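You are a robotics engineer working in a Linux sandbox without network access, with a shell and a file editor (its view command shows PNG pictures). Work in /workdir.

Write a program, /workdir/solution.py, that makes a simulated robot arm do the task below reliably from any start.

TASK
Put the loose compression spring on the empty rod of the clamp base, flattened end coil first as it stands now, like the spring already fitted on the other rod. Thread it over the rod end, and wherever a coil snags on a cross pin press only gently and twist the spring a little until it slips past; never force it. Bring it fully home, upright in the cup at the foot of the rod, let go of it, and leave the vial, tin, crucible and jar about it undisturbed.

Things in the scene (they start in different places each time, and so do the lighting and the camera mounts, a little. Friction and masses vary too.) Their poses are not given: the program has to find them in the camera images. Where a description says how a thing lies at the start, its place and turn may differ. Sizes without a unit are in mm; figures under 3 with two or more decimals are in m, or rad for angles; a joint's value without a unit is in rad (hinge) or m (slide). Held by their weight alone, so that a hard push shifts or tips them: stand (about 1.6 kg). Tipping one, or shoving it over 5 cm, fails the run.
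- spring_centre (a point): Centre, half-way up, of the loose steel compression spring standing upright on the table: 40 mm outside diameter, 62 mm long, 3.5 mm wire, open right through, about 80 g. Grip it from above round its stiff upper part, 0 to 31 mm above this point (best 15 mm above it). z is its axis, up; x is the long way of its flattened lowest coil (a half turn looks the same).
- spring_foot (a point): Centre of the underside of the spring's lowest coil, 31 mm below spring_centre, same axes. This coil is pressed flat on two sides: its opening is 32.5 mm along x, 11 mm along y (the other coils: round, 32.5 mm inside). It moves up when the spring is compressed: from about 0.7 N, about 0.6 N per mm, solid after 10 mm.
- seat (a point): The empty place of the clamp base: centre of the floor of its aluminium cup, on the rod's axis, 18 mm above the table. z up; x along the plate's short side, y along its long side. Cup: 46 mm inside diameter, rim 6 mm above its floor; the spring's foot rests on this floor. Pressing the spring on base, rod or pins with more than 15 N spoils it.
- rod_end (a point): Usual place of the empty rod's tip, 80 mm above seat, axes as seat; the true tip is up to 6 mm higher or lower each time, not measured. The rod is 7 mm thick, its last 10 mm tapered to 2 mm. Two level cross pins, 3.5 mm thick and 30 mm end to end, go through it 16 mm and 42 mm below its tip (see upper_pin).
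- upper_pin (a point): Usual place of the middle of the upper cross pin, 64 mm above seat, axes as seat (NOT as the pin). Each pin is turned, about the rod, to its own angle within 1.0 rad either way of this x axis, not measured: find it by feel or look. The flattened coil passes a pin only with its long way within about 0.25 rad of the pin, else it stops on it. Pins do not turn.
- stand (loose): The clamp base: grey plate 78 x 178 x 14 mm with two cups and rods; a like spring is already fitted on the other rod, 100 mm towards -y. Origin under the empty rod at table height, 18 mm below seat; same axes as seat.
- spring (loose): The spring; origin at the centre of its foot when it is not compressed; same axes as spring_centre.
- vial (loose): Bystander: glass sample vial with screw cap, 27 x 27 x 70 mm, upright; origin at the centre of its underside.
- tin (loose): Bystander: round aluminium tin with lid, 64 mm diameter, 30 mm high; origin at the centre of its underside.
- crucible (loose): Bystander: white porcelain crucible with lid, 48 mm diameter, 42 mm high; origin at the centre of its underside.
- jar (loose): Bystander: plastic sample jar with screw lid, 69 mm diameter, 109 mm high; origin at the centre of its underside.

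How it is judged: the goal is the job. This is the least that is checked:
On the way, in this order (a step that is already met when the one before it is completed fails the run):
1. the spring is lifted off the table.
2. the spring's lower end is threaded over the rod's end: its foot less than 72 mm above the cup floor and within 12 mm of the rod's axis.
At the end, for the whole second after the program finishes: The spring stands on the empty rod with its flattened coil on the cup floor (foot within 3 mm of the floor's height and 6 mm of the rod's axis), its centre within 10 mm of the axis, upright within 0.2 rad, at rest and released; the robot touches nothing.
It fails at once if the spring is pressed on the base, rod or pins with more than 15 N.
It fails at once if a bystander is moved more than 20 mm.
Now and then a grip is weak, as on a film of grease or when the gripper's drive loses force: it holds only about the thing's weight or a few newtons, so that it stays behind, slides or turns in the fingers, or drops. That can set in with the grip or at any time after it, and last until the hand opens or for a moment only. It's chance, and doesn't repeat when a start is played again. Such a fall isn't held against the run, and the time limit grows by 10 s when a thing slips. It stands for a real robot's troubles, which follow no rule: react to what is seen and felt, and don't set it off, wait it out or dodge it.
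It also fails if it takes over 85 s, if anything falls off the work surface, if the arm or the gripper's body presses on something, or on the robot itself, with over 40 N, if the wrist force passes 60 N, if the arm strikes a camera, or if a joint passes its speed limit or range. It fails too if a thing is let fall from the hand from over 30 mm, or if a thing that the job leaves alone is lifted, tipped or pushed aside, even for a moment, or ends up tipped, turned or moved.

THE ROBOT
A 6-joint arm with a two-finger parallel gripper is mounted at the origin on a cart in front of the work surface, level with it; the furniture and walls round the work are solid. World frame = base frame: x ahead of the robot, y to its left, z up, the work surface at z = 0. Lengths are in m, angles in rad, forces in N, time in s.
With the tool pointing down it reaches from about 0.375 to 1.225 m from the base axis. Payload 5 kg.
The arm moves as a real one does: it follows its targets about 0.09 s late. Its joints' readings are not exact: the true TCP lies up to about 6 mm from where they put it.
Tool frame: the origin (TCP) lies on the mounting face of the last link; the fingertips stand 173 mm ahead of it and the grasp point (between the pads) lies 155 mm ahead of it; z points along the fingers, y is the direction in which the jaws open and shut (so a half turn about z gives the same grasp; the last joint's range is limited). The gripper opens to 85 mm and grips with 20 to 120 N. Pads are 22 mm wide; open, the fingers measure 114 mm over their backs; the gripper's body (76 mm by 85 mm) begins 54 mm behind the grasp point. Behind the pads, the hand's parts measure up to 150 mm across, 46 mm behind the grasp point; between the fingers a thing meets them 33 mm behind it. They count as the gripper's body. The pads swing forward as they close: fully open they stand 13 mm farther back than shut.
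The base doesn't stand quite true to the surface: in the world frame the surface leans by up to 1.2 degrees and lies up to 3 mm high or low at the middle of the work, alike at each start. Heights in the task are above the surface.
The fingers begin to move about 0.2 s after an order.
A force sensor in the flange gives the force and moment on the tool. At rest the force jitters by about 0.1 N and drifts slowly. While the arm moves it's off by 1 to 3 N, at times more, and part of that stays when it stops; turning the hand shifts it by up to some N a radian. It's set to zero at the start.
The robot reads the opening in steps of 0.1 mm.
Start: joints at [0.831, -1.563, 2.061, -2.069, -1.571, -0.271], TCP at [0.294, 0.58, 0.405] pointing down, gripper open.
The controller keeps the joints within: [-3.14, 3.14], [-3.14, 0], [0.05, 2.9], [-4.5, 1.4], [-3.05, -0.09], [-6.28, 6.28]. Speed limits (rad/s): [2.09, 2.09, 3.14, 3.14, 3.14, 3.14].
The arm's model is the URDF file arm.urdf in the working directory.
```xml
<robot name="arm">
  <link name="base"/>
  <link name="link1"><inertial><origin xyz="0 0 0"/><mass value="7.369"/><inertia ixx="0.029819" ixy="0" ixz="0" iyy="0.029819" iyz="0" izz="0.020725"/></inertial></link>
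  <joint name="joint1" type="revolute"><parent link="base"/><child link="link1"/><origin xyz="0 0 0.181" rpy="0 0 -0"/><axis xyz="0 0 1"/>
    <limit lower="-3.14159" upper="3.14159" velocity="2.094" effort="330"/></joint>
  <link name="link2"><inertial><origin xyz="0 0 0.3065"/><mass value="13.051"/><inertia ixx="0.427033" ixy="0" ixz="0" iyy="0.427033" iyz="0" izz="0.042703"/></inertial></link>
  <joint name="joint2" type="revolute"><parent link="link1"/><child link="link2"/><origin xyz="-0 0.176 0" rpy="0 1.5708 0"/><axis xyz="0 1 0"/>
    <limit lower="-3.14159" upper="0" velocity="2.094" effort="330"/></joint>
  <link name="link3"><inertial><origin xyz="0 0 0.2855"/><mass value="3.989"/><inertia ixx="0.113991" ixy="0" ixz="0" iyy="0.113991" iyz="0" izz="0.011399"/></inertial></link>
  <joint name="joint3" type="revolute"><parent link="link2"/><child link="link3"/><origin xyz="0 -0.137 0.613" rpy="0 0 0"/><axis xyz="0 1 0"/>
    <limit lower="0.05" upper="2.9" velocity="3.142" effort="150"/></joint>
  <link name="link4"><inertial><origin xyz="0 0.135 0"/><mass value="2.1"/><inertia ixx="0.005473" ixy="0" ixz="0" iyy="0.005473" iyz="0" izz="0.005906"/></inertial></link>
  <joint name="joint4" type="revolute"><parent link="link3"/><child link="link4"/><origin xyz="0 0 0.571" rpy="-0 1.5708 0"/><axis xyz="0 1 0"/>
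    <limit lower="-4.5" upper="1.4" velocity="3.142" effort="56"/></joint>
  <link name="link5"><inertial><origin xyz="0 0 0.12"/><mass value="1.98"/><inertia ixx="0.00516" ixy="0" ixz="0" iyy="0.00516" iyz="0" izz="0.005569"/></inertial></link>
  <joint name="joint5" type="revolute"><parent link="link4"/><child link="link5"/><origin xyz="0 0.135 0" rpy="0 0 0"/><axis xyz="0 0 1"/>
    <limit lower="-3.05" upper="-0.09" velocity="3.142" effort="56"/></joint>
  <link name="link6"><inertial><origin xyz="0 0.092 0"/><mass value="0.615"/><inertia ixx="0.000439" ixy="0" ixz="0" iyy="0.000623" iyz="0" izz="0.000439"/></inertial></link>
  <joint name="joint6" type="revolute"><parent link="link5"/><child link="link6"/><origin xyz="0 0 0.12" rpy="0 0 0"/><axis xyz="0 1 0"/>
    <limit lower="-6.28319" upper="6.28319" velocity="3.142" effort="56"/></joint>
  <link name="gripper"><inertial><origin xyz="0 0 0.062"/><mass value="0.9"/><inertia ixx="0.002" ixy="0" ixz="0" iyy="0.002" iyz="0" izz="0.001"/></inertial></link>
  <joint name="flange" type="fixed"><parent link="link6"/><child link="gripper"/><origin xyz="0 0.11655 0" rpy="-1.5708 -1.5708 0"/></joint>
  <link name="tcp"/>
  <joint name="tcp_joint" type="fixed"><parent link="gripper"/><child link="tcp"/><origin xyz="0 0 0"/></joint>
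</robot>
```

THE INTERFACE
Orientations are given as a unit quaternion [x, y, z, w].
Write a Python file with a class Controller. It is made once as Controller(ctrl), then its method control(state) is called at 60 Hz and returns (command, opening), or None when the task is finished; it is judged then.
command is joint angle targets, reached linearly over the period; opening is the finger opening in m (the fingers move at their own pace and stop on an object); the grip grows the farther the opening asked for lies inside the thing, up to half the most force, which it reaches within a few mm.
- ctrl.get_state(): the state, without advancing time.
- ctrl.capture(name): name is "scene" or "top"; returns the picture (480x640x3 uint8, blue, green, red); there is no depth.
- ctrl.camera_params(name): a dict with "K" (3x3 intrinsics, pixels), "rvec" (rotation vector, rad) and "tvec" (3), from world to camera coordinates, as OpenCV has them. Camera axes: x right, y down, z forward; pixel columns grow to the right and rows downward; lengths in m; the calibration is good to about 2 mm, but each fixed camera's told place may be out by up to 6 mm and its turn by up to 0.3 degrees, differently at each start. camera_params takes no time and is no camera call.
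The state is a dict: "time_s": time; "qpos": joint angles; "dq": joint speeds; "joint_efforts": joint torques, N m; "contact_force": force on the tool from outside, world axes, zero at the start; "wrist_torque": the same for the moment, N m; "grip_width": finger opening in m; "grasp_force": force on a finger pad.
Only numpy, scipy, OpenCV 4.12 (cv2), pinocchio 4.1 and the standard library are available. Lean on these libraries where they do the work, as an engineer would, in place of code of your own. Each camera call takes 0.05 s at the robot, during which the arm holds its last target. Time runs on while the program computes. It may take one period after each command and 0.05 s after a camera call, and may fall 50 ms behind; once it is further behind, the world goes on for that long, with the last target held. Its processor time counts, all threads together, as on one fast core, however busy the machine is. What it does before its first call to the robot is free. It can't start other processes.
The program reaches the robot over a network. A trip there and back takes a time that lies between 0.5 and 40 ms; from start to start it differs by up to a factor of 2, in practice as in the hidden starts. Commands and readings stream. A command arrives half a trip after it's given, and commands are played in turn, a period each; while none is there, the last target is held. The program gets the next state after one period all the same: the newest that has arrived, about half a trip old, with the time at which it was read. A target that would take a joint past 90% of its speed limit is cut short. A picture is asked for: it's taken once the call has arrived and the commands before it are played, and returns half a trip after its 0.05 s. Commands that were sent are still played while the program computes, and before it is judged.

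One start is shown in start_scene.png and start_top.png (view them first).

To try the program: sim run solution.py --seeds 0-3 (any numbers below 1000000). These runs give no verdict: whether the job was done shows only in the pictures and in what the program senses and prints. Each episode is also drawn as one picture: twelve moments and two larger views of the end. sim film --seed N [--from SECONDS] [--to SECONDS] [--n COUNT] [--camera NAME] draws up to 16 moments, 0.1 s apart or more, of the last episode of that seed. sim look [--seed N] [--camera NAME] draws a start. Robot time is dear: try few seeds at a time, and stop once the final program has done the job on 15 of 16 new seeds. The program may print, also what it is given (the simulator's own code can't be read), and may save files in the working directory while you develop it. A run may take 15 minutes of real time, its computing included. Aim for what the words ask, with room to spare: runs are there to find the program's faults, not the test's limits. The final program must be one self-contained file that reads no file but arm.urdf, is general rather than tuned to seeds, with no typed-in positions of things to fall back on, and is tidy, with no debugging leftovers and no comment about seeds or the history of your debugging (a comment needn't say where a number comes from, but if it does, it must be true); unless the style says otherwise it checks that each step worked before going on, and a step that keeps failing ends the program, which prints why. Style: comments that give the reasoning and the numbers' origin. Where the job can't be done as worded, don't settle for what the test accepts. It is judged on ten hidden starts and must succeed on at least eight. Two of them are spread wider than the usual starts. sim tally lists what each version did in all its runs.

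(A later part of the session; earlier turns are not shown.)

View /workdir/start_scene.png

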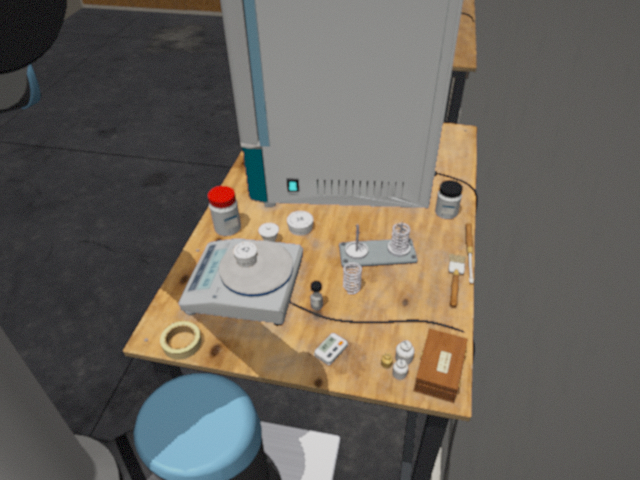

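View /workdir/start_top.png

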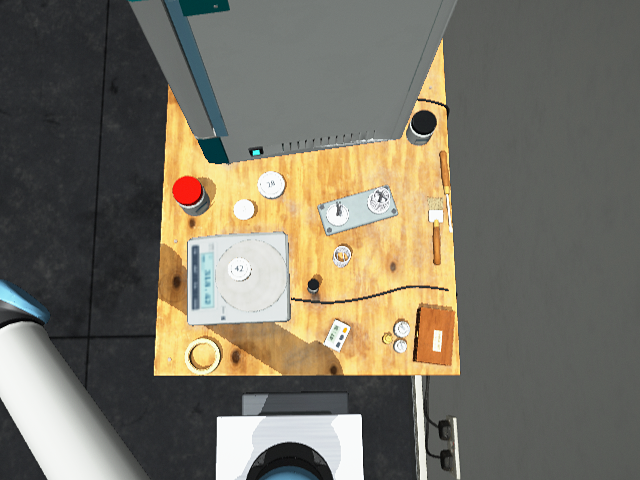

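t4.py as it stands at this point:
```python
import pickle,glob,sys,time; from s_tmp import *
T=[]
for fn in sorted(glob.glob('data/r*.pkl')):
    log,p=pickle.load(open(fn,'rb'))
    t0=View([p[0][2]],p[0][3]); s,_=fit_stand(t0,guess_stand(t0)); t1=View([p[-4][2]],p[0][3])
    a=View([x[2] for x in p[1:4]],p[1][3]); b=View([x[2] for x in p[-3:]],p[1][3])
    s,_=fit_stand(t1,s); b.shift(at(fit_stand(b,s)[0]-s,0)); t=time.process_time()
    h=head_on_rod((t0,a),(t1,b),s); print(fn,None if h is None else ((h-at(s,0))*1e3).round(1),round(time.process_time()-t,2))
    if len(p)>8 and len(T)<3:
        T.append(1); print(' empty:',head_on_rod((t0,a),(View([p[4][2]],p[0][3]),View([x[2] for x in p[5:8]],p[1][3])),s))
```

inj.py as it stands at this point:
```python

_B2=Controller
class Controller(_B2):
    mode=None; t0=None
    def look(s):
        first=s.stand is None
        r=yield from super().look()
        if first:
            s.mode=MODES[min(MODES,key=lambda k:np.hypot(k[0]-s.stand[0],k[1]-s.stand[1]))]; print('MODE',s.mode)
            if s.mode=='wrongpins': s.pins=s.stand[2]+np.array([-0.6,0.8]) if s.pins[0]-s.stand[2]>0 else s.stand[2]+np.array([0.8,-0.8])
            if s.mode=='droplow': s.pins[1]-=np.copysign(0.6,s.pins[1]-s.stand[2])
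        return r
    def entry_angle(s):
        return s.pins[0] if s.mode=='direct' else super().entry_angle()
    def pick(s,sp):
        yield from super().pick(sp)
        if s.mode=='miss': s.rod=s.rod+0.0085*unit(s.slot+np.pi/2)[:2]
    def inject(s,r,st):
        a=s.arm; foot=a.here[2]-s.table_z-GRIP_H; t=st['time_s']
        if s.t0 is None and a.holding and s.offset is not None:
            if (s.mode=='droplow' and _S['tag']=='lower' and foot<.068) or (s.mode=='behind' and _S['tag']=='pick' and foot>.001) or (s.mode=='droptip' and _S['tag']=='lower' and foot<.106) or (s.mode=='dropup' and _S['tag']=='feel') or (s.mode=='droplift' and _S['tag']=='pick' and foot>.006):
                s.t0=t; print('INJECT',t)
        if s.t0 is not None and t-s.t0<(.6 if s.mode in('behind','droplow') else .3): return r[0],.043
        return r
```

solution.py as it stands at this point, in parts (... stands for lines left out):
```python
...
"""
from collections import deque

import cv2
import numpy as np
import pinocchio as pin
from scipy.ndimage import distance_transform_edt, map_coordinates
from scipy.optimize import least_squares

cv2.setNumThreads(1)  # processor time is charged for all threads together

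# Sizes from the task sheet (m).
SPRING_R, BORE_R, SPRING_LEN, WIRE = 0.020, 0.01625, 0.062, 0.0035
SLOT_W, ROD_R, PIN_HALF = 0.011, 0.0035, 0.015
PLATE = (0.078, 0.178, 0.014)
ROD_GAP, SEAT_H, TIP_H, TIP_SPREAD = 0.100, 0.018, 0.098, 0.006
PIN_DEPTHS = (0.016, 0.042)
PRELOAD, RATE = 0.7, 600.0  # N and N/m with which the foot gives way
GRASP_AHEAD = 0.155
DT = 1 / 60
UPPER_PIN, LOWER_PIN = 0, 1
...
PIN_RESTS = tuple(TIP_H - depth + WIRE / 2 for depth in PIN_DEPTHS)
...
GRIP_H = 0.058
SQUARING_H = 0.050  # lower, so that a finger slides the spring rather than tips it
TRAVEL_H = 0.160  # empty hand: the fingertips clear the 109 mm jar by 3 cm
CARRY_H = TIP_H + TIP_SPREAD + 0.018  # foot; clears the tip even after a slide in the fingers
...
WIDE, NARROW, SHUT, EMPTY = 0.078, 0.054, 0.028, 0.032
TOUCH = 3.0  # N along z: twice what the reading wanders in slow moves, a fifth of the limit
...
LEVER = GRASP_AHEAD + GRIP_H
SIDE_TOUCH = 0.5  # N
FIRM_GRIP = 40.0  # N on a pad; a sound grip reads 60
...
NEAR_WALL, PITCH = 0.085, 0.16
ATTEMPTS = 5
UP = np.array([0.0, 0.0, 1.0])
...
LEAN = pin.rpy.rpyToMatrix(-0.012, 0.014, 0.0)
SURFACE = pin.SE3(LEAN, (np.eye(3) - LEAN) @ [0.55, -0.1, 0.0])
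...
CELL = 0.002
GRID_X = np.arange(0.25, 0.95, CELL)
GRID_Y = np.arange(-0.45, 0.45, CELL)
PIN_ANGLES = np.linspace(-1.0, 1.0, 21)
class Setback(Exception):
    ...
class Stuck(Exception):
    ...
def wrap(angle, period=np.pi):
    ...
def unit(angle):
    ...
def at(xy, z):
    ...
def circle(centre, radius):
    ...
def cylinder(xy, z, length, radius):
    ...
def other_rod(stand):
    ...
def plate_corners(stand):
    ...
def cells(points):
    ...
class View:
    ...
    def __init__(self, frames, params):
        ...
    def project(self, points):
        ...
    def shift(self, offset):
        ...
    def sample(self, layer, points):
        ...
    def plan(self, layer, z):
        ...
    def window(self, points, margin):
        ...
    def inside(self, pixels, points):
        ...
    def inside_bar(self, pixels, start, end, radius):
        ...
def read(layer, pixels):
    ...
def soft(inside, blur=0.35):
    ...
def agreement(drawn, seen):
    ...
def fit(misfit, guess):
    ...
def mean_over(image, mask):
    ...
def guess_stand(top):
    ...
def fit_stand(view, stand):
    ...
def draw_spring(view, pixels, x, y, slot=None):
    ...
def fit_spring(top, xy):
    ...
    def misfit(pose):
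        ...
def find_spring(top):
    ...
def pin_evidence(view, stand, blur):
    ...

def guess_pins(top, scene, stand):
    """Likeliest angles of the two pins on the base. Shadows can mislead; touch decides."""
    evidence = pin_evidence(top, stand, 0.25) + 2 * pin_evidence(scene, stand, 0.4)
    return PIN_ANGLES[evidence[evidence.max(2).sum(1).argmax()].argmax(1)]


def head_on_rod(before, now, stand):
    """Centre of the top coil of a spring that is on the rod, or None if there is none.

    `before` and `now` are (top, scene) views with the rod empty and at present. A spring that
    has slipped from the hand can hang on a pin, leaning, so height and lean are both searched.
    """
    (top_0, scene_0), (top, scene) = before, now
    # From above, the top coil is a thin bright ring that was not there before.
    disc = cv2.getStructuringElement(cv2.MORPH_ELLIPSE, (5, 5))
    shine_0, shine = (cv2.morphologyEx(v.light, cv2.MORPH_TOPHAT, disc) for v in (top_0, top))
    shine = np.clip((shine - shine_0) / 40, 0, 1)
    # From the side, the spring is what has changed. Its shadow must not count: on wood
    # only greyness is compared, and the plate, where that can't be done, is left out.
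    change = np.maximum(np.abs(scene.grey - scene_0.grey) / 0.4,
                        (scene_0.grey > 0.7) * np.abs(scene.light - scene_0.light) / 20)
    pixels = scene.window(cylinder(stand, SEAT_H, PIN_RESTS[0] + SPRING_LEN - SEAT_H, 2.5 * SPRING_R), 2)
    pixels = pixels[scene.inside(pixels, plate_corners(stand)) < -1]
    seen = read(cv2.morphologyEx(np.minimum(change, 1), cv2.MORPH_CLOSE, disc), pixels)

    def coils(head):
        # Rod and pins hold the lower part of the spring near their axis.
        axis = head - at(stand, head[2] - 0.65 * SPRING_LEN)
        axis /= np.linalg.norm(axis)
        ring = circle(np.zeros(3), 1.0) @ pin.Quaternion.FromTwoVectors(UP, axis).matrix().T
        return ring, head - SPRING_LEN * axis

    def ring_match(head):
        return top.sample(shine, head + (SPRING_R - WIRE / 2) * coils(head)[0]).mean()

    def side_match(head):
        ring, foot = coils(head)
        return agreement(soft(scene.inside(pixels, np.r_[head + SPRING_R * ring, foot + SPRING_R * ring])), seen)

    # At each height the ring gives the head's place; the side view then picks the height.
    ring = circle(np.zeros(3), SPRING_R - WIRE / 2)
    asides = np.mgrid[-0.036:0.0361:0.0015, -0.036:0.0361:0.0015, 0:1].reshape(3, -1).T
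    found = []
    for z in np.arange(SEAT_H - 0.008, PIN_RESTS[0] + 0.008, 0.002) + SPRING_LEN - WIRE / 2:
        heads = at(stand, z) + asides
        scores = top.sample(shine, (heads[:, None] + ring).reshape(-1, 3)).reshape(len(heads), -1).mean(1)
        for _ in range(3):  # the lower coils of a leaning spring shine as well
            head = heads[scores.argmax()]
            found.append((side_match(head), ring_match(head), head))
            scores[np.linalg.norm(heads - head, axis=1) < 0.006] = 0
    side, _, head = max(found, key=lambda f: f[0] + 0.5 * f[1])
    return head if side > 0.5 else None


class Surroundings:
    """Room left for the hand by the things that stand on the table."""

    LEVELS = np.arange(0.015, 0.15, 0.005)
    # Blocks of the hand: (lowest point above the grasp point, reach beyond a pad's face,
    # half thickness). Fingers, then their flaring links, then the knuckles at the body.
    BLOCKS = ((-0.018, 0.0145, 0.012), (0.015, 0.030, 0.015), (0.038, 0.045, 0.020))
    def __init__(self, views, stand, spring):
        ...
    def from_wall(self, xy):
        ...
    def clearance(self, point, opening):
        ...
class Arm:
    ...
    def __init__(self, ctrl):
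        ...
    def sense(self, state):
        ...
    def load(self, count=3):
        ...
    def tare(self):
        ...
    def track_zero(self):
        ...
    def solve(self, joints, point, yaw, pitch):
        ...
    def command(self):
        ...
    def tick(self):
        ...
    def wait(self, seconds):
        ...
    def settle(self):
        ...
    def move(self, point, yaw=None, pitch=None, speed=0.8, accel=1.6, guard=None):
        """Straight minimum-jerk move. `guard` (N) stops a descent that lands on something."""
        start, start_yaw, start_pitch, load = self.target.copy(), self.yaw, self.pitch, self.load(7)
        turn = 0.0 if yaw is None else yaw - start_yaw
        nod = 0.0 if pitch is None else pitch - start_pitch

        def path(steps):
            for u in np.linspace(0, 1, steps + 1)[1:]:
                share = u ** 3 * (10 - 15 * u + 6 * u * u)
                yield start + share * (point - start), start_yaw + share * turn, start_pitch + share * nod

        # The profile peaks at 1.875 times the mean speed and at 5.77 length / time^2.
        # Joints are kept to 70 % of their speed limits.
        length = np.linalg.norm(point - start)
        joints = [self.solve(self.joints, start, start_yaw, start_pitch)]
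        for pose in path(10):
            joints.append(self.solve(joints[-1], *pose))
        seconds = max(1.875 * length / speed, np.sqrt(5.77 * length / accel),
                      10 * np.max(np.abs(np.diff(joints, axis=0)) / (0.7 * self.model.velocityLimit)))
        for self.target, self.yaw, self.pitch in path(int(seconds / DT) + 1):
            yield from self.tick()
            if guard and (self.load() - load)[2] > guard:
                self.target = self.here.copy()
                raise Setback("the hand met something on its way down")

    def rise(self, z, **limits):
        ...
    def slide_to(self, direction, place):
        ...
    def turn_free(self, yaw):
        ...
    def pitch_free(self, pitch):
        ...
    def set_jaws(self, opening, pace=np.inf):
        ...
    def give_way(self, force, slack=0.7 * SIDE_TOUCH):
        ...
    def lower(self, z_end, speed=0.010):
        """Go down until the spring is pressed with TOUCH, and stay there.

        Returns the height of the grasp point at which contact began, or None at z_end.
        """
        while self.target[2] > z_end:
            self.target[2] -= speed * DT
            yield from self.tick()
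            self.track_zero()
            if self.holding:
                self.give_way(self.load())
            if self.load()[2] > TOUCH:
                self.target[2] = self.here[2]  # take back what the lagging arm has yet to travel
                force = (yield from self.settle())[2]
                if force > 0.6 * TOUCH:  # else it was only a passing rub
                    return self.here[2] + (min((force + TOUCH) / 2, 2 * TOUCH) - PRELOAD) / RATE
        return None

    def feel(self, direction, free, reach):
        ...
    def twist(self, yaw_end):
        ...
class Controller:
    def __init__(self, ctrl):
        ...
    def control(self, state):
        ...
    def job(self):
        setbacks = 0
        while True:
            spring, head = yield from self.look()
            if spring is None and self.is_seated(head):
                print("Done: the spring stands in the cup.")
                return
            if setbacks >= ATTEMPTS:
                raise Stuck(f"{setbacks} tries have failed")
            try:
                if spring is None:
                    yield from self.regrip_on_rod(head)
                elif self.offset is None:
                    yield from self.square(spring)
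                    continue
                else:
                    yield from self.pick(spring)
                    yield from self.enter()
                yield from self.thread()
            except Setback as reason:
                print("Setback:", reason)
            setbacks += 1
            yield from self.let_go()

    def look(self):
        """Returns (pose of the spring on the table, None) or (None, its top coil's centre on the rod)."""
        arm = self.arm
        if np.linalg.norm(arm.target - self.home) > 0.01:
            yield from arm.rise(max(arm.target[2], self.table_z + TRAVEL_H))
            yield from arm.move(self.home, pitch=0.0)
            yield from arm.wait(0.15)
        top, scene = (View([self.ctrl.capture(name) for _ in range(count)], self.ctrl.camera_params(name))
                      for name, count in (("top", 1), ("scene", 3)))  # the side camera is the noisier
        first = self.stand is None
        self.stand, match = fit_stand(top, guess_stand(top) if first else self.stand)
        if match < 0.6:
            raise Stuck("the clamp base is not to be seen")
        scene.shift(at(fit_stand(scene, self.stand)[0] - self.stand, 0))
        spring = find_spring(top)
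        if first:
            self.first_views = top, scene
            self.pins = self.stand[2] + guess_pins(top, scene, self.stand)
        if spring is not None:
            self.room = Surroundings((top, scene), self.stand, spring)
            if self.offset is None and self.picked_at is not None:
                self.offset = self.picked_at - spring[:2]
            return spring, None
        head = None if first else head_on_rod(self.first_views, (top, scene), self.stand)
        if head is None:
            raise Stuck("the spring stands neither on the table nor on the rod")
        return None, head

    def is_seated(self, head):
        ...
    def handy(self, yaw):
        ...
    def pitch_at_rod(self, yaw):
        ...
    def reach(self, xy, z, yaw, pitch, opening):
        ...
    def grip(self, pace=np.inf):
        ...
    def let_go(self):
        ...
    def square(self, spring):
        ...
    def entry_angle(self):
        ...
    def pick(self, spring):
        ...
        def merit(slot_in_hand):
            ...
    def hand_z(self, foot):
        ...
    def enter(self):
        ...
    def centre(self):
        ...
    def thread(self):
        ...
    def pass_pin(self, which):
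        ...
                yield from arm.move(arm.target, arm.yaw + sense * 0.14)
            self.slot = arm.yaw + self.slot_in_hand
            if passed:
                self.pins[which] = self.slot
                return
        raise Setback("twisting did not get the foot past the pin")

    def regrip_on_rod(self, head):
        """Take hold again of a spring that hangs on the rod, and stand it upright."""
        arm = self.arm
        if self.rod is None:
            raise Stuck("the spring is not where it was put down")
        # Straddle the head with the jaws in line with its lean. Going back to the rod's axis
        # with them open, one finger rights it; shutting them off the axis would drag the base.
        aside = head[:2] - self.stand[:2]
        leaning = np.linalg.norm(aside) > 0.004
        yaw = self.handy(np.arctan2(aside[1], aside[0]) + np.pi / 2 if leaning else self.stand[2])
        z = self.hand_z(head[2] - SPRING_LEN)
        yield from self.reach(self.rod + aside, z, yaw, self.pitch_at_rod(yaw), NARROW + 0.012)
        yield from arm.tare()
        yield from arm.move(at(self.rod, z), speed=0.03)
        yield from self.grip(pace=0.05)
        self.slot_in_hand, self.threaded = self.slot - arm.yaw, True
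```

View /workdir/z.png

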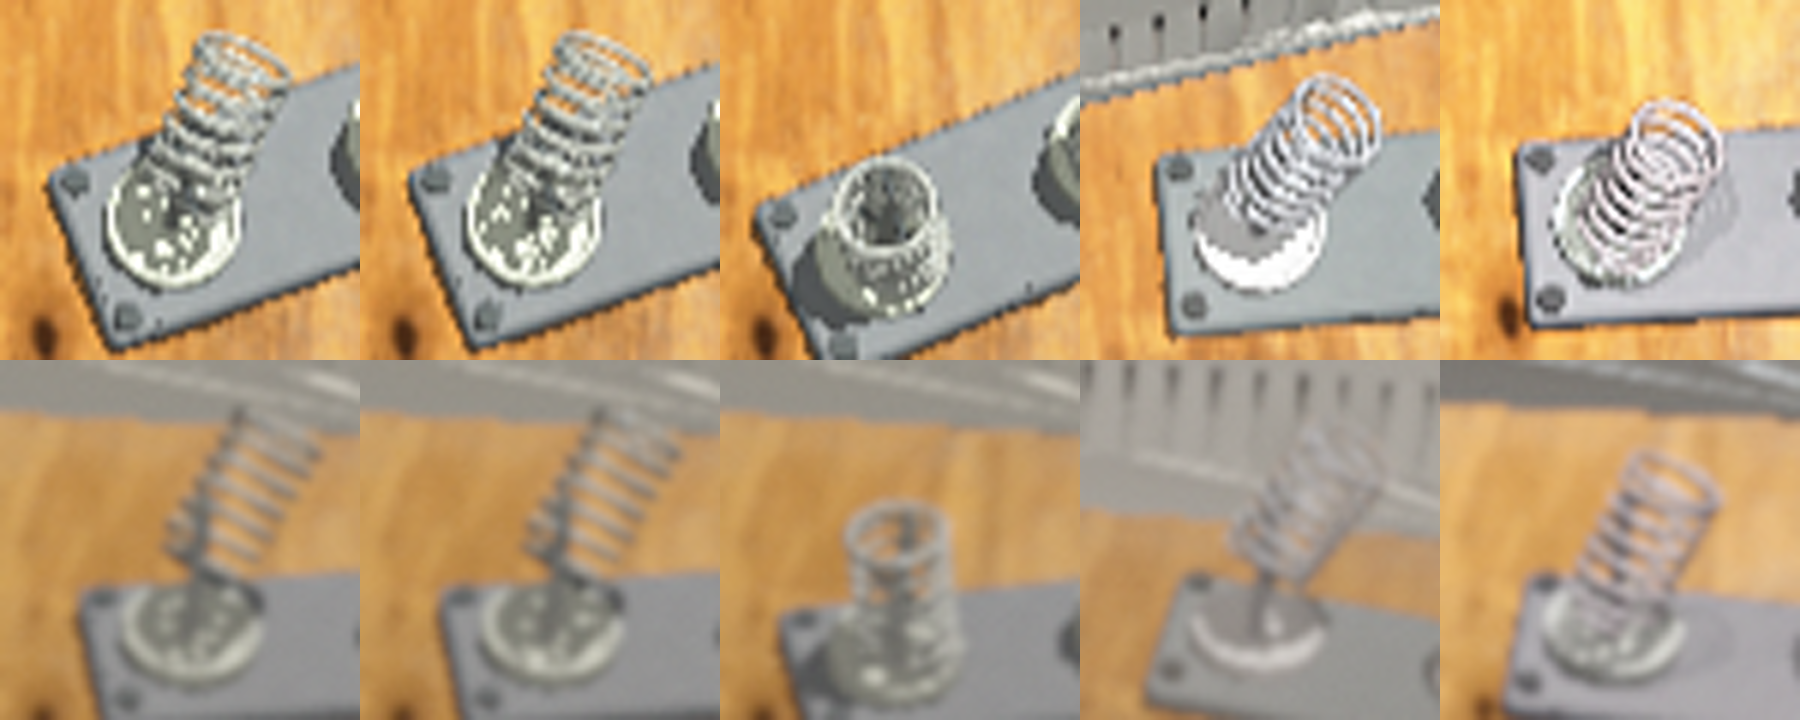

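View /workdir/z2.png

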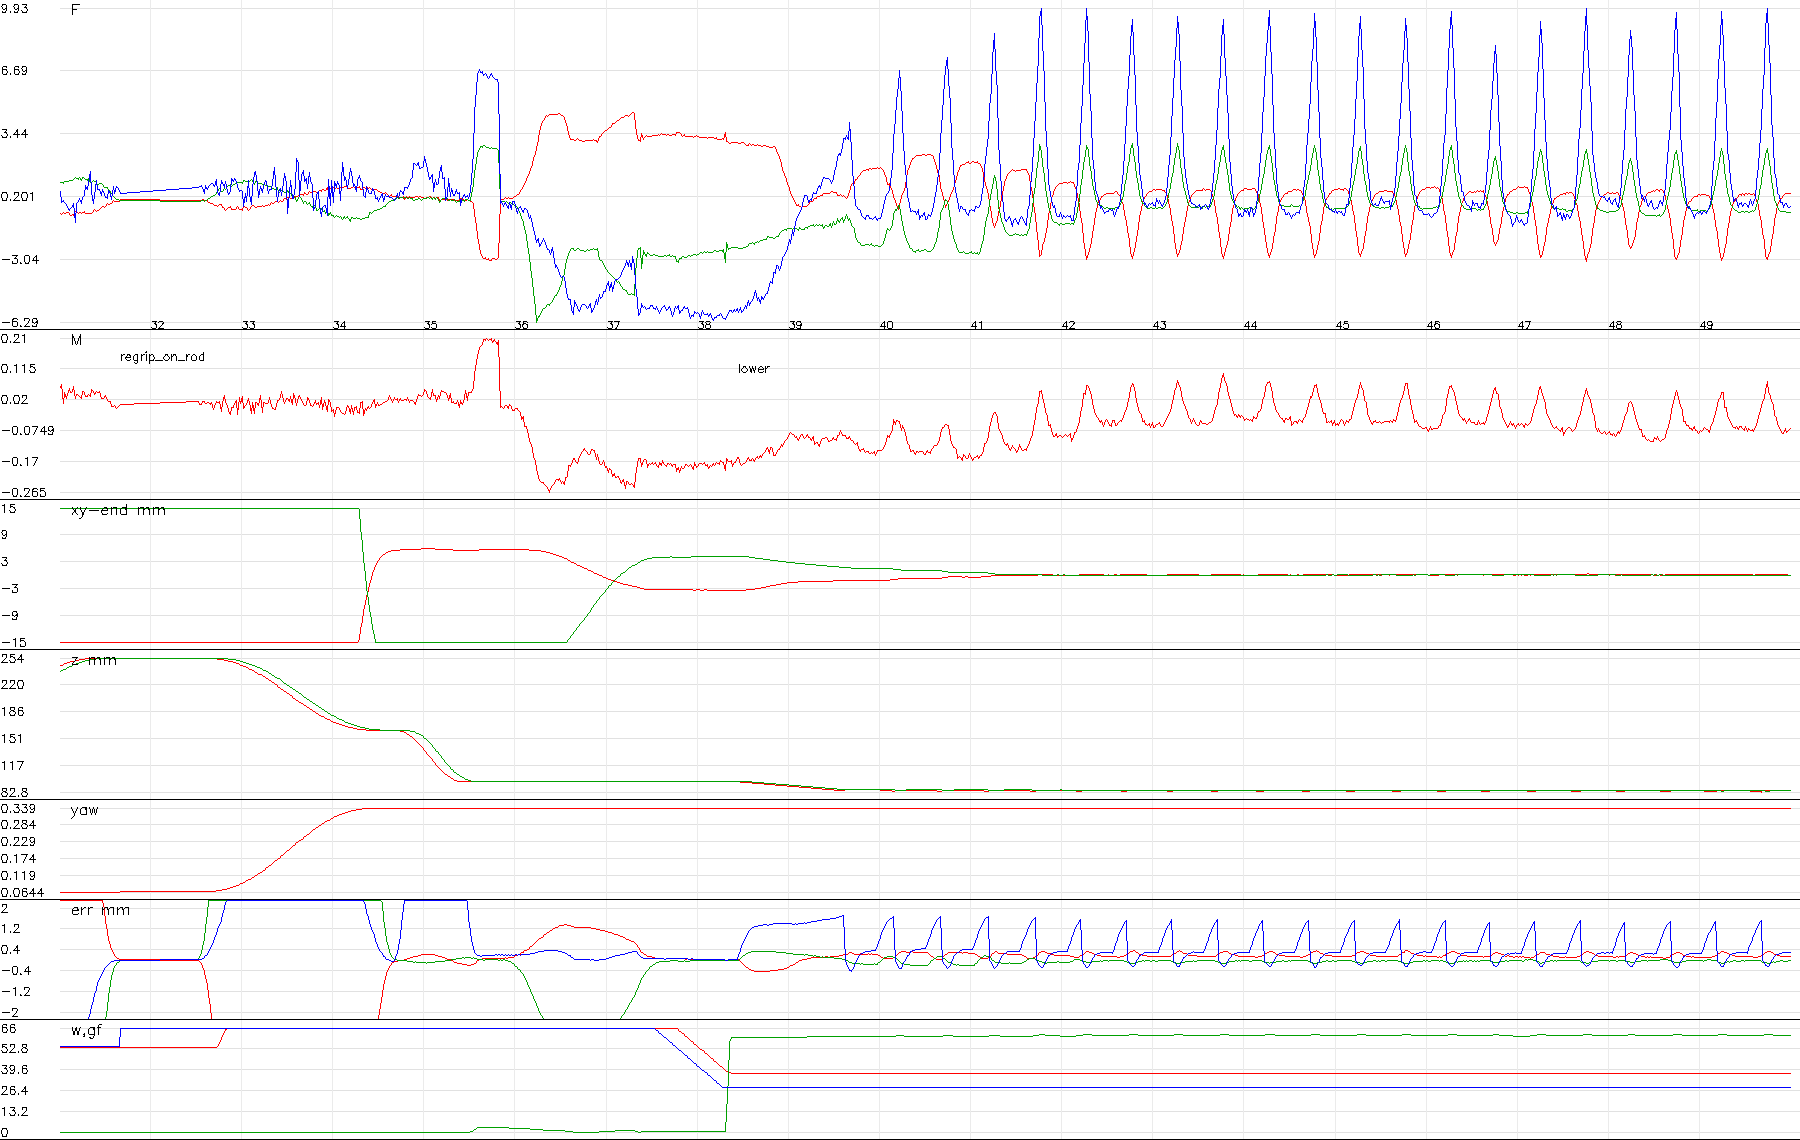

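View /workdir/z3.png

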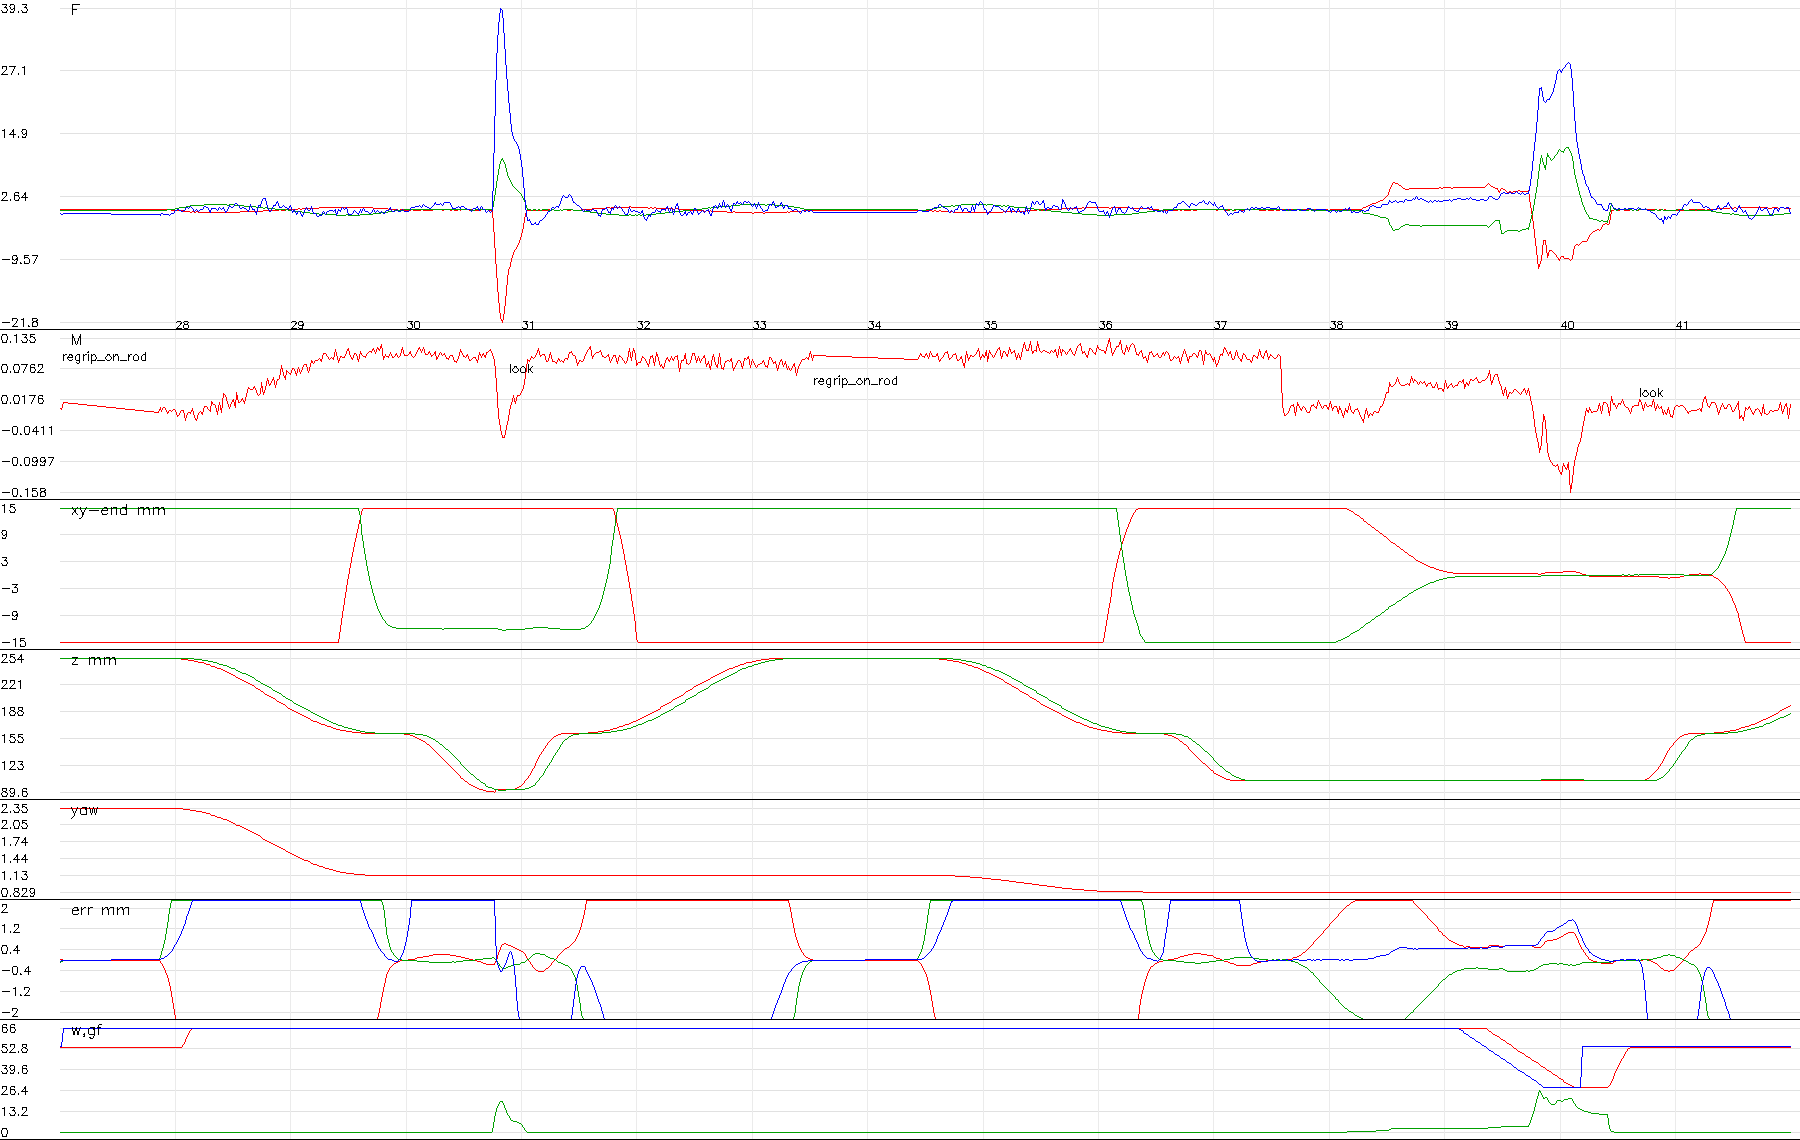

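```bash
cd /workdir; python3 - <<'E'
s=open('solution.py').read()
def rep(a,b):
    global s
    assert s.count(a)==1,a
    s=s.replace(a,b)
a=s.index("def head_on_rod"); b=s.index("class Surroundings")
s=s[:a]+'''def find_on_rod(before, now, stand):
    """(Centre of the top coil, axis) of a spring that is on the rod, or None if there is none.

    `before` and `now` are (top, scene) views with the rod empty and at present. A spring that
    has slipped from the hand can hang on a pin at a steep lean, so its whole pose is searched.
    """
    (top_0, scene_0), (top, scene) = before, now
    # From above, its coils are thin bright lines that were not there before.
    disc = cv2.getStructuringElement(cv2.MORPH_ELLIPSE, (5, 5))
    shine_0, shine = (cv2.morphologyEx(v.light, cv2.MORPH_TOPHAT, disc) for v in (top_0, top))
    shine = np.clip((shine - shine_0) / 40, 0, 1)
    # Its shadow must not count as a change. So on wood only greyness is compared, and the
    # places where a shadow looks like the spring (the cup; from the side, the plate) are left out.
    darker = (scene_0.grey > 0.7) * np.abs(scene.light - scene_0.light) / 20
    reach = cylinder(stand, SEAT_H, PIN_RESTS[0] + SPRING_LEN - SEAT_H, 3 * SPRING_R)
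    outlines = []
    for old, new, extra, left_out in ((top_0, top, shine, circle(at(stand, SEAT_H), 0.027)),
                                      (scene_0, scene, darker, plate_corners(stand))):
        change = np.minimum(np.maximum(np.abs(new.grey - old.grey) / 0.4, extra), 1)
        pixels = new.window(reach, 0)[::2]
        pixels = pixels[new.inside(pixels, left_out) < -1]
        outlines.append((new, pixels, read(cv2.morphologyEx(change, cv2.MORPH_CLOSE, disc), pixels)))

    def place(pose):
        """The spring's axis crosses the rod's `up_spring` above its foot."""
        foot_z, lean_x, lean_y, up_spring = pose
        axis = np.array([lean_x, lean_y, 1.0]) / np.linalg.norm([lean_x, lean_y, 1.0])
        return at(stand, foot_z + up_spring) + (SPRING_LEN - up_spring) * axis, axis

    def misfit(pose):
        head, axis = place(pose)
        ring = circle(np.zeros(3), SPRING_R) @ pin.Quaternion.FromTwoVectors(UP, axis).matrix().T
        body = np.r_[head + ring[::2], head + ring[::2] - SPRING_LEN * axis]
        above, side = (agreement(soft(view.inside(pixels, body)), seen) for view, pixels, seen in outlines)
        coil = top.sample(shine, head - WIRE / 2 * axis + ring * (1 - WIRE / 2 / SPRING_R)).mean()
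        return -(0.5 * side + 0.35 * above + 0.15 * coil)

    best = differential_evolution(misfit, [(SEAT_H - 0.004, TIP_H), (-1.2, 1.2), (-1.2, 1.2), (0.0, 0.03)],
                                  x0=[SEAT_H, 0, 0, 0], popsize=10, maxiter=30, polish=False, seed=0)
    return place(best.x) if -best.fun > 0.5 else None


'''+s[b:]
rep("import least_squares","import differential_evolution, least_squares")
open('solution.py','w').write(s)
open('s_tmp.py','w').write(s.replace("    return place(best.x) if","    print(best.fun.round(2),best.nfev,end=' ')\n    return place(best.x) if"))
E
cat > t4.py <<'E'
import pickle,glob,sys,time; from s_tmp import *
T=[]
for n,fn in enumerate(sorted(glob.glob('data/r*.pkl'))):
  log,P=pickle.load(open(fn,'rb'))
  t0=View([P[0][2]],P[0][3]); s0,_=fit_stand(t0,guess_stand(t0)); a=View([x[2] for x in P[1:4]],P[1][3])
  for k in range(4 if n<2 else 8,len(P),4):
    p=P[k:k+4]; t1=View([p[0][2]],p[0][3]); b=View([x[2] for x in p[-3:]],p[1][3])
    s,_=fit_stand(t1,s0); b.shift(at(fit_stand(b,s)[0]-s,0)); t=time.process_time()
    r=find_on_rod((t0,a),(t1,b),s); print(fn,k,None if r is None else (((r[0]-at(s,0))*1e3).round(1),r[1].round(2)),round(time.process_time()-t,2))
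    if r is not None and r[0][2]>.088:
        h,ax=r; ring=circle(np.zeros(3), SPRING_R) @ pin.Quaternion.FromTwoVectors(UP, ax).matrix().T; R=[]
        for im,v in((p[0][2],t1),(p[1][2],b)):
            c=v.project(at(s,.07)).astype(int)-30; im=cv2.resize(im[c[1]:c[1]+60,c[0]:c[0]+60],None,fx=6,fy=6,interpolation=cv2.INTER_CUBIC)
            for q in v.project(np.r_[h+ring,h+ring-.062*ax]): cv2.circle(im,tuple(((q-c+.5)*6).astype(int).tolist()),2,(0,0,255),-1)
            R.append(im)
        T.append(np.vstack(R))
cv2.imwrite('z.png',np.hstack(T))
E
OMP_NUM_THREADS=1 python3 t4.py
```

View /workdir/z.png

```text
-0.16 680 data/r126525280.pkl 4 None 1.22
-0.85 880 data/r126525280.pkl 8 (array([ 1.1,  3.1, 78.3]), array([0.02, 0.05, 1.  ])) 1.32
-0.18 640 data/r131549121.pkl 4 None 0.86
-0.84 1240 data/r131549121.pkl 8 (array([ 1.5, -2.7, 76.1]), array([ 0.04, -0.07,  1.  ])) 1.8
-0.9 1000 data/r133409429.pkl 8 (array([-1.3,  1. , 81.2]), array([-0.02,  0.02,  1.  ])) 1.41
-0.92 800 data/r133780097.pkl 8 (array([ 0.4, -0.2, 79.4]), array([ 0.01, -0.01,  1.  ])) 1.45
-0.86 880 data/r138214585.pkl 8 (array([ 2.4,  1. , 78.2]), array([0.07, 0.03, 1.  ])) 1.62
-0.94 1080 data/r142802158.pkl 8 (array([ 2.2,  0.4, 79.5]), array([0.06, 0.01, 1.  ])) 1.71
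-0.8 880 data/r154278281.pkl 8 (array([-2.9,  2.2, 82.4]), array([-0.08,  0.06,  1.  ])) 1.26
-0.93 1040 data/r160959245.pkl 8 (array([ 2.1,  0.1, 77.5]), array([0.06, 0.  , 1.  ])) 1.77
-0.87 1040 data/r174728820.pkl 8 (array([ 43.5, -23.2,  91.3]), array([ 0.7 , -0.38,  0.6 ])) 1.73
-0.84 1080 data/r174728820.pkl 12 (array([ 43.5, -23.6,  91.1]), array([ 0.7 , -0.38,  0.6 ])) 1.84
-0.56 1240 data/r174728820.pkl 16 (array([ 1.5,  3.6, 78.6]), array([0.05, 0.11, 0.99])) 2.1
-0.91 800 data/r280778066.pkl 8 (array([  9.6, -29. , 107.3]), array([ 0.16, -0.49,  0.86])) 1.19
-0.06 1240 data/r286251424.pkl 8 None 2.43
-0.06 1240 data/r310762649.pkl 8 None 2.26
-0.83 1240 data/r310762649.pkl 12 (array([ 0.4, -0.1, 76.4]), array([ 0.01, -0.  ,  1.  ])) 2.1
-0.92 640 data/r360162040.pkl 8 (array([ 0.4,  0.7, 78.6]), array([0.01, 0.01, 1.  ])) 1.07
-0.86 880 data/r368227340.pkl 8 (array([ 0.8,  0.3, 80.3]), array([0.02, 0.01, 1.  ])) 1.48
-0.94 1080 data/r379031543.pkl 8 (array([ 1.3,  0.3, 77.3]), array([0.03, 0.01, 1.  ])) 2.05
-0.85 1120 data/r400455568.pkl 8 (array([ 0.3, -0.6, 76.1]), array([ 0.01, -0.01,  1.  ])) 1.88
-0.85 800 data/r693808530.pkl 8 (array([ 0.3, -0.2, 81.1]), array([ 0.01, -0.  ,  1.  ])) 1.49
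-0.92 1040 data/r695203962.pkl 8 (array([ 10.5, -18.8,  88.4]), array([ 0.23, -0.41,  0.88])) 1.99
-0.82 800 data/r707977149.pkl 8 (array([-1.4,  1.9, 81.5]), array([-0.04,  0.05,  1.  ])) 1.24
-0.88 1000 data/r731742659.pkl 8 (array([-3. , -1.1, 80.7]), array([-0.07, -0.03,  1.  ])) 1.93
-0.94 1080 data/r732102100.pkl 8 (array([ 1.3,  0. , 78.8]), array([0.03, 0.  , 1.  ])) 1.76
-0.89 880 data/r737863712.pkl 8 (array([ 0.7,  0.9, 78.6]), array([0.02, 0.02, 1.  ])) 1.4
-0.89 1000 data/r738486764.pkl 8 (array([-1.9,  0.3, 80.6]), array([-0.04,  0.01,  1.  ])) 1.99
-0.05 1240 data/r756799129.pkl 8 None 1.73
-0.94 760 data/r756799129.pkl 12 (array([ 0.9,  0.6, 78.1]), array([0.03, 0.02, 1.  ])) 1.14
```

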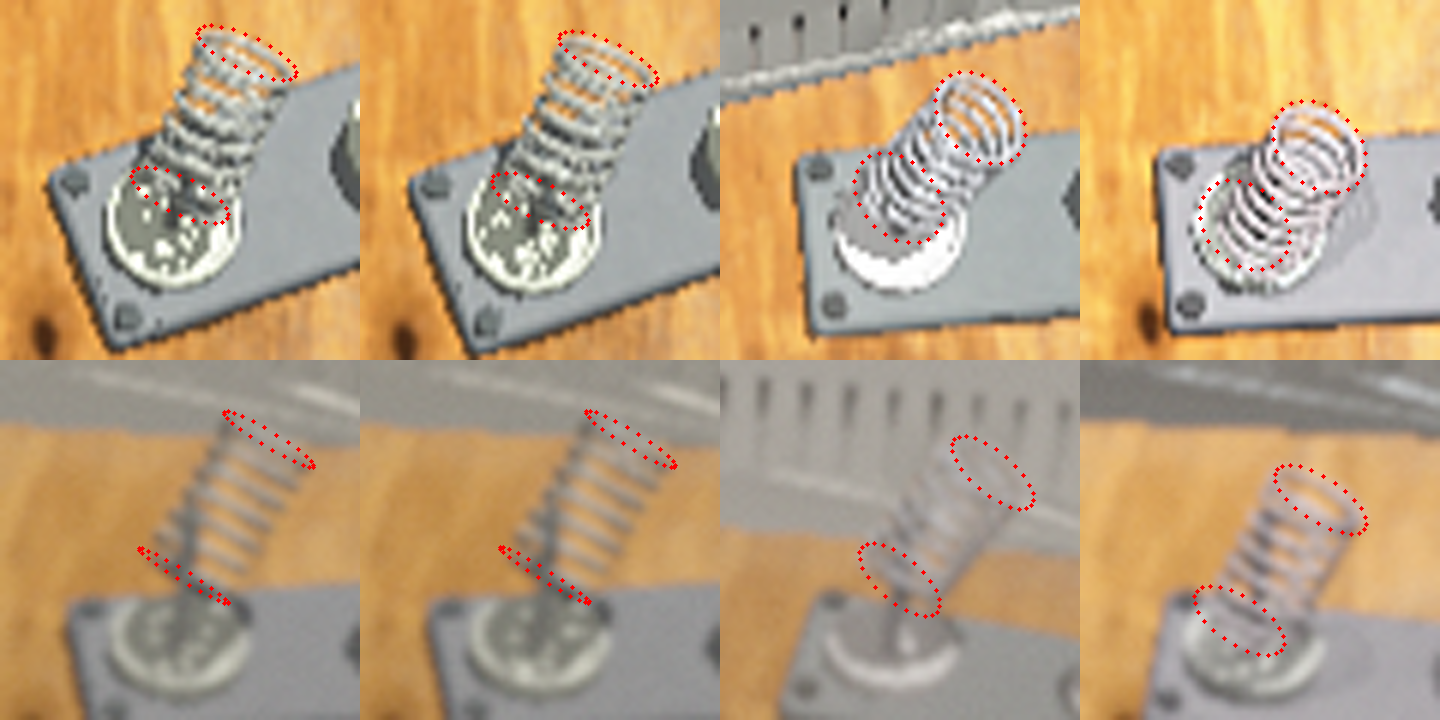

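```bash
cd /workdir; python3 - <<'E'
s=open('solution.py').read()
def rep(a,b):
    global s
    assert s.count(a)==1,a
    s=s.replace(a,b)
rep('''            spring, head = yield from self.look()
            if spring is None and self.is_seated(head):''','''            spring, on_rod = yield from self.look()
            if spring is None and self.is_seated(*on_rod):''')
rep("self.regrip_on_rod(head)","self.regrip_on_rod(*on_rod)")
rep('''"""Returns (pose of the spring on the table, None) or (None, its top coil's centre on the rod)."""''','''"""Returns (the spring's pose on the table, None) or (None, its head and axis on the rod)."""''')
a=s.index("        head = None if first"); b=s.index("    def handy")
s=s[:a]+'''        on_rod = None if self.rod is None else find_on_rod(self.first_views, (top, scene), self.stand)
        if on_rod is None:
            raise Stuck("the spring is neither standing on the table nor on the rod")
        return None, on_rod

    def is_seated(self, head, axis):
        """In trial pictures a seated spring's head was seen within 5 mm of its place."""
        return np.linalg.norm(head - at(self.stand, SEAT_H + SPRING_LEN)) < 0.008 and axis[2] > np.cos(0.2)

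'''+s[b:]
a=s.index("    def regrip_on_rod")
s=s[:a]+'''    def regrip_on_rod(self, head, axis):
        """Take hold again of a spring that was left on the rod, and stand it upright."""
        arm = self.arm
        if np.linalg.norm(np.cross(at(self.stand, TIP_H) - head, axis)) > BORE_R + ROD_R:
            raise Stuck("the spring hangs askew with the rod out of its bore; righting it would force it")
        # Straddle the head with the jaws in line with its lean. Going back to the rod's axis
        # with them open, one finger rights it; shutting them off the axis would drag the base.
        leaning = axis[2] < np.cos(0.1)
        yaw = self.handy(np.arctan2(axis[1], axis[0]) + np.pi / 2 if leaning else self.stand[2])
        z = self.hand_z(head[2] - SPRING_LEN * axis[2])
        above = self.rod + head[:2] - self.stand[:2]
        yield from self.reach(above, z + 0.030, yaw, self.pitch_at_rod(yaw), NARROW + 0.012)
        yield from arm.tare()
        if (yield from arm.lower(z, speed=0.015)) is not None:
            raise Setback("a finger landed on the spring")
        yield from arm.move(at(self.rod, z), speed=0.02, guard=4.0)
        yield from self.grip(pace=0.05)
        self.slot_in_hand, self.threaded = self.slot - arm.yaw, True
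'''
rep("`guard` (N) stops a descent that lands on something.","With a `guard` (N) it stops on meeting that force.")
rep('''(self.load() - load)[2] > guard:''','''np.linalg.norm((self.load() - load)[:3]) > guard:''')
rep("the hand met something on its way down","the hand met something in its way")
rep('''        while self.target[2] > z_end:
''','''        knocks = 0
        while self.target[2] > z_end:
''')
rep('''            if self.load()[2] > TOUCH:
''','''            # A lesser force that lasts half a second is the spring sliding in a weak grip.
            if self.load()[2] > TOUCH or self.load(30)[2] > TOUCH / 2:
''')
rep('''                if force > 0.6 * TOUCH:  # else it was only a passing rub
                    return self.here[2] + (min((force + TOUCH) / 2, 2 * TOUCH) - PRELOAD) / RATE
''','''                if force > 0.4 * TOUCH:
                    return self.here[2] + (min((force + TOUCH) / 2, 2 * TOUCH) - PRELOAD) / RATE
                # A force that is gone again came from something rigid, such as a stiff coil on
                # the end of a pin. Giving way sideways may free it; go on slowly.
                knocks, speed = knocks + 1, 0.006
                if knocks > 3:
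                    return self.here[2]
''')
open('solution.py','w').write(s)
i=open('inj.py').read()
i=i.replace("if s.mode=='droplow': s.pins","if s.mode in('droplow','letgo','soft2'): s.pins")
i=i.replace("    def inject(","""    def pass_pin(s,which):
        if s.mode=='letgo' and which==1 and s.t0 is None:
            s.t0=-9; yield from s.arm.rise(s.arm.target[2]+.004); raise Setback('INJECTED')
        yield from super().pass_pin(which)
    def inject(""")
i=i.replace("        if s.t0 is None and a.holding","""        if s.mode in('soft','soft2'):
            if s.t0 is None and a.holding and s.offset is not None and _S['tag']=='lower' and foot<(.12 if s.mode=='soft' else .078): s.t0=t; s.op=.0372; print('INJECT',t)
            if s.t0 and a.holding and s.op:
                s.op+=np.clip((a.pad_force-1.4)*1.5e-6,-3e-6,1.5e-5); return r[0],s.op
            if s.t0: s.op=None
            return r
        if s.t0 is None and a.holding""")
open('inj.py','w').write(i)
E
(cat solution.py wrap.py; echo "MODES={(.573,-.161):'letgo',(.636,-.144):'soft',(.630,-.146):'soft2',(.699,-.148):'letgo'}"; cat inj.py) > dbg.py; time sim run dbg.py --seeds 0,1,5,10
```

```text
seed 0: ran (45.57 s, 1.96 s of it while the program computed)
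  peaks (forces smoothed over 0.04 s; joint_speed as a share of its limit): {'wrist_N': 2.91, 'joint_speed': 0.72}
  printed:
    0.0-0.0 look (array([ 0.5601185 , -0.06942314,  0.33874273]), None) stand [ 0.5732 -0.161  -0.0941] pins [0.8 0.3] off None
    MODE letgo
    12.2-13.9 lower 0.0796 foot 21.6
    0.0-13.9 square None table 1.1
    13.9-16.4 look (array([ 0.56337461, -0.07383584,  0.29131944]), None) stand [ 0.5732 -0.161  -0.0941] pins [ 0.8 -0.3] off [-3.3  4.4]
    16.4-23.4 pick None pitch 0.00 rel -1.57 w 36.5
    24.6-27.8 lower 0.1468 foot 87.7
    29.2-30.4 feel 0.2452 span 4.2
    28.3-33.6 centre True shift [1.1 0.3]
    33.6-34.5 lower 0.1477 foot 88.6
    34.5-35.3 twist True slot 0.62
    35.5-36.8 lower None 
    37.8-39.7 lower 0.1206 foot 61.5
    Setback: INJECTED
    40.3-42.9 look (None, (array([ 0.57248936, -0.16016352,  0.0786852 ]), array([-0.01196402,  0.01464395,  0.99982119]))) stand [ 0.5732 -0.161  -0.0941] pins [ 0.76 -0.3 ] off [-3.3  4.4]
    Done: the spring stands in the cup.
    data/r807348629.pkl
seed 1: ran (49.12 s, 1.64 s of it while the program computed)
  peaks (forces smoothed over 0.04 s; joint_speed as a share of its limit): {'wrist_N': 3.24, 'joint_speed': 0.72}
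  printed:
    0.0-0.0 look (array([ 0.52501811, -0.0895952 ,  0.47342963]), None) stand [ 0.636 -0.144  0.329] pins [-0.1  0.6] off None
    MODE soft
    10.5-12.2 lower 0.0796 foot 21.6
    0.0-12.2 square None table 1.1
    12.2-14.8 look (array([ 0.52020852, -0.08606443,  0.49020744]), None) stand [ 0.636  -0.144   0.3291] pins [-0.1  0.6] off [ 4.8 -3.5]
    14.8-20.6 pick None pitch 0.00 rel -1.57 w 36.5
    INJECT 22.2167
    22.5 WEAK 39.8
    22.0-25.6 lower 0.1403 foot 81.3
    27.4-30.1 feel 0.5624 span 8.8
    26.1-32.9 centre True shift [ 3. -1.]
    32.9-33.8 lower 0.1416 foot 82.5
    33.8-34.4 twist True slot 0.16
    34.5-37.1 lower None 
    37.7-43.4 lower 0.0765 foot 17.5
    32.9-43.5 thread None drift [-0.3  0. ]
    43.9-46.6 look (None, (array([ 0.6366258 , -0.14343544,  0.07688648]), array([0.01300293, 0.01054176, 0.99985989]))) stand [ 0.636  -0.144   0.3291] pins [0.02 0.6 ] off [ 4.8 -3.5]
    Done: the spring stands in the cup.
    data/r820728486.pkl
seed 5: ran (59.37 s, 1.93 s of it while the program computed)
  peaks (forces smoothed over 0.04 s; joint_speed as a share of its limit): {'wrist_N': 2.95, 'joint_speed': 0.73}
  printed:
    0.0-0.0 look (array([ 0.50717884, -0.25060699,  0.58869436]), None) stand [ 0.6304 -0.1457  0.0297] pins [-0.2 -0.2] off None
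    MODE soft2
    11.1-12.7 lower 0.0804 foot 22.4
    0.0-12.7 square None table 1.9
    12.7-15.9 look (array([ 0.50388043, -0.25430641,  0.58946494]), None) stand [ 0.6304 -0.1457  0.0298] pins [-0.2  0.4] off [3.3 3.7]
    15.9-22.5 pick None pitch 0.00 rel 1.57 w 36.5
    INJECT 27.2083
    27.5 WEAK 39.8
    24.0-27.9 lower 0.1376 foot 77.7
    29.6-31.0 feel 0.3649 span 1.8
    28.4-31.2 centre False shift [0. 0.]
    32.7-36.7 lower 0.1369 foot 77.0
    37.2-39.3 feel -0.3569 span 7.9
    39.3-40.6 feel 0.361 span 4.0
    37.2-43.6 centre True shift [-2.9  7.3]
    43.6-44.6 lower 0.1371 foot 77.2
    44.6-45.3 twist True slot 0.04
    45.4-46.7 lower None 
    47.2-49.0 lower 0.1112 foot 51.3
    49.0-49.6 twist True slot 0.11
    49.8-53.5 lower 0.078 foot 18.1
    43.6-53.6 thread None drift [2.  0.2]
    54.1-56.7 look (None, (array([ 0.63081915, -0.14591428,  0.07634559]), array([ 0.0114721 , -0.00462751,  0.99992349]))) stand [ 0.6304 -0.1457  0.0298] pins [-0.1  -0.03] off [3.3 3.7]
    Done: the spring stands in the cup.
    data/r850059616.pkl
seed 10: ran (64.51 s, 3.44 s of it while the program computed)
  peaks (forces smoothed over 0.04 s; joint_speed as a share of its limit): {'wrist_N': 3.09, 'joint_speed': 0.73}
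  printed:
    0.0-0.0 look (array([ 0.54746017, -0.12349119,  0.16503915]), None) stand [ 0.6991 -0.1481 -0.0346] pins [-0.8  0.4] off None
    MODE letgo
    11.0-12.7 lower 0.0803 foot 22.3
    0.0-12.7 square None table 1.8
    12.7-15.4 look (array([ 0.54648418, -0.12489172,  0.18157784]), None) stand [ 0.6991 -0.1481 -0.0346] pins [-0.8 -0.2] off [1.  1.4]
    15.4-22.5 pick None pitch -0.16 rel -0.52 w 36.6
    23.9-27.4 lower 0.1432 foot 83.4
    29.0-30.2 feel -0.0549 span 4.1
    28.0-33.2 centre True shift [-0.1  1.2]
    33.2-34.2 lower 0.1439 foot 84.0
    34.2-34.6 twist True slot -0.42
    34.8-37.1 lower None 
    37.6-39.4 lower 0.1176 foot 57.8
    Setback: INJECTED
    40.0-42.5 look (None, (array([ 0.70864487, -0.17180066,  0.11009208]), array([ 0.16208197, -0.41842607,  0.89367167]))) stand [ 0.6995 -0.1481 -0.0358] pins [-0.55 -0.2 ] off [1.  1.4]
    47.0-49.0 lower None 
    42.5-52.3 regrip_on_rod None 
    52.3-53.2 lower 0.1139 foot 54.0
    53.2-54.2 twist True slot 0.24
    54.3-58.5 lower 0.0766 foot 16.8
    52.3-58.7 thread None drift [-0.2  0.2]
    59.1-61.9 look (None, (array([ 0.69958706, -0.14817627,  0.07617615]), array([ 0.01253255, -0.00293397,  0.99991716]))) stand [ 0.6992 -0.1481 -0.0346] pins [-0.56  0.37] off [1.  1.4]
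    Done: the spring stands in the cup.
    data/r876791931.pkl
seed 0 drawn, picture: /workdir/pics/film_42_0.png
seed 1 drawn, picture: /workdir/pics/film_42_1.png
seed 5 drawn, picture: /workdir/pics/film_42_5.png
seed 10 drawn, picture: /workdir/pics/film_42_10.png
4 run

real	5m47.335s
user	0m0.055s
sys	0m0.037s
```

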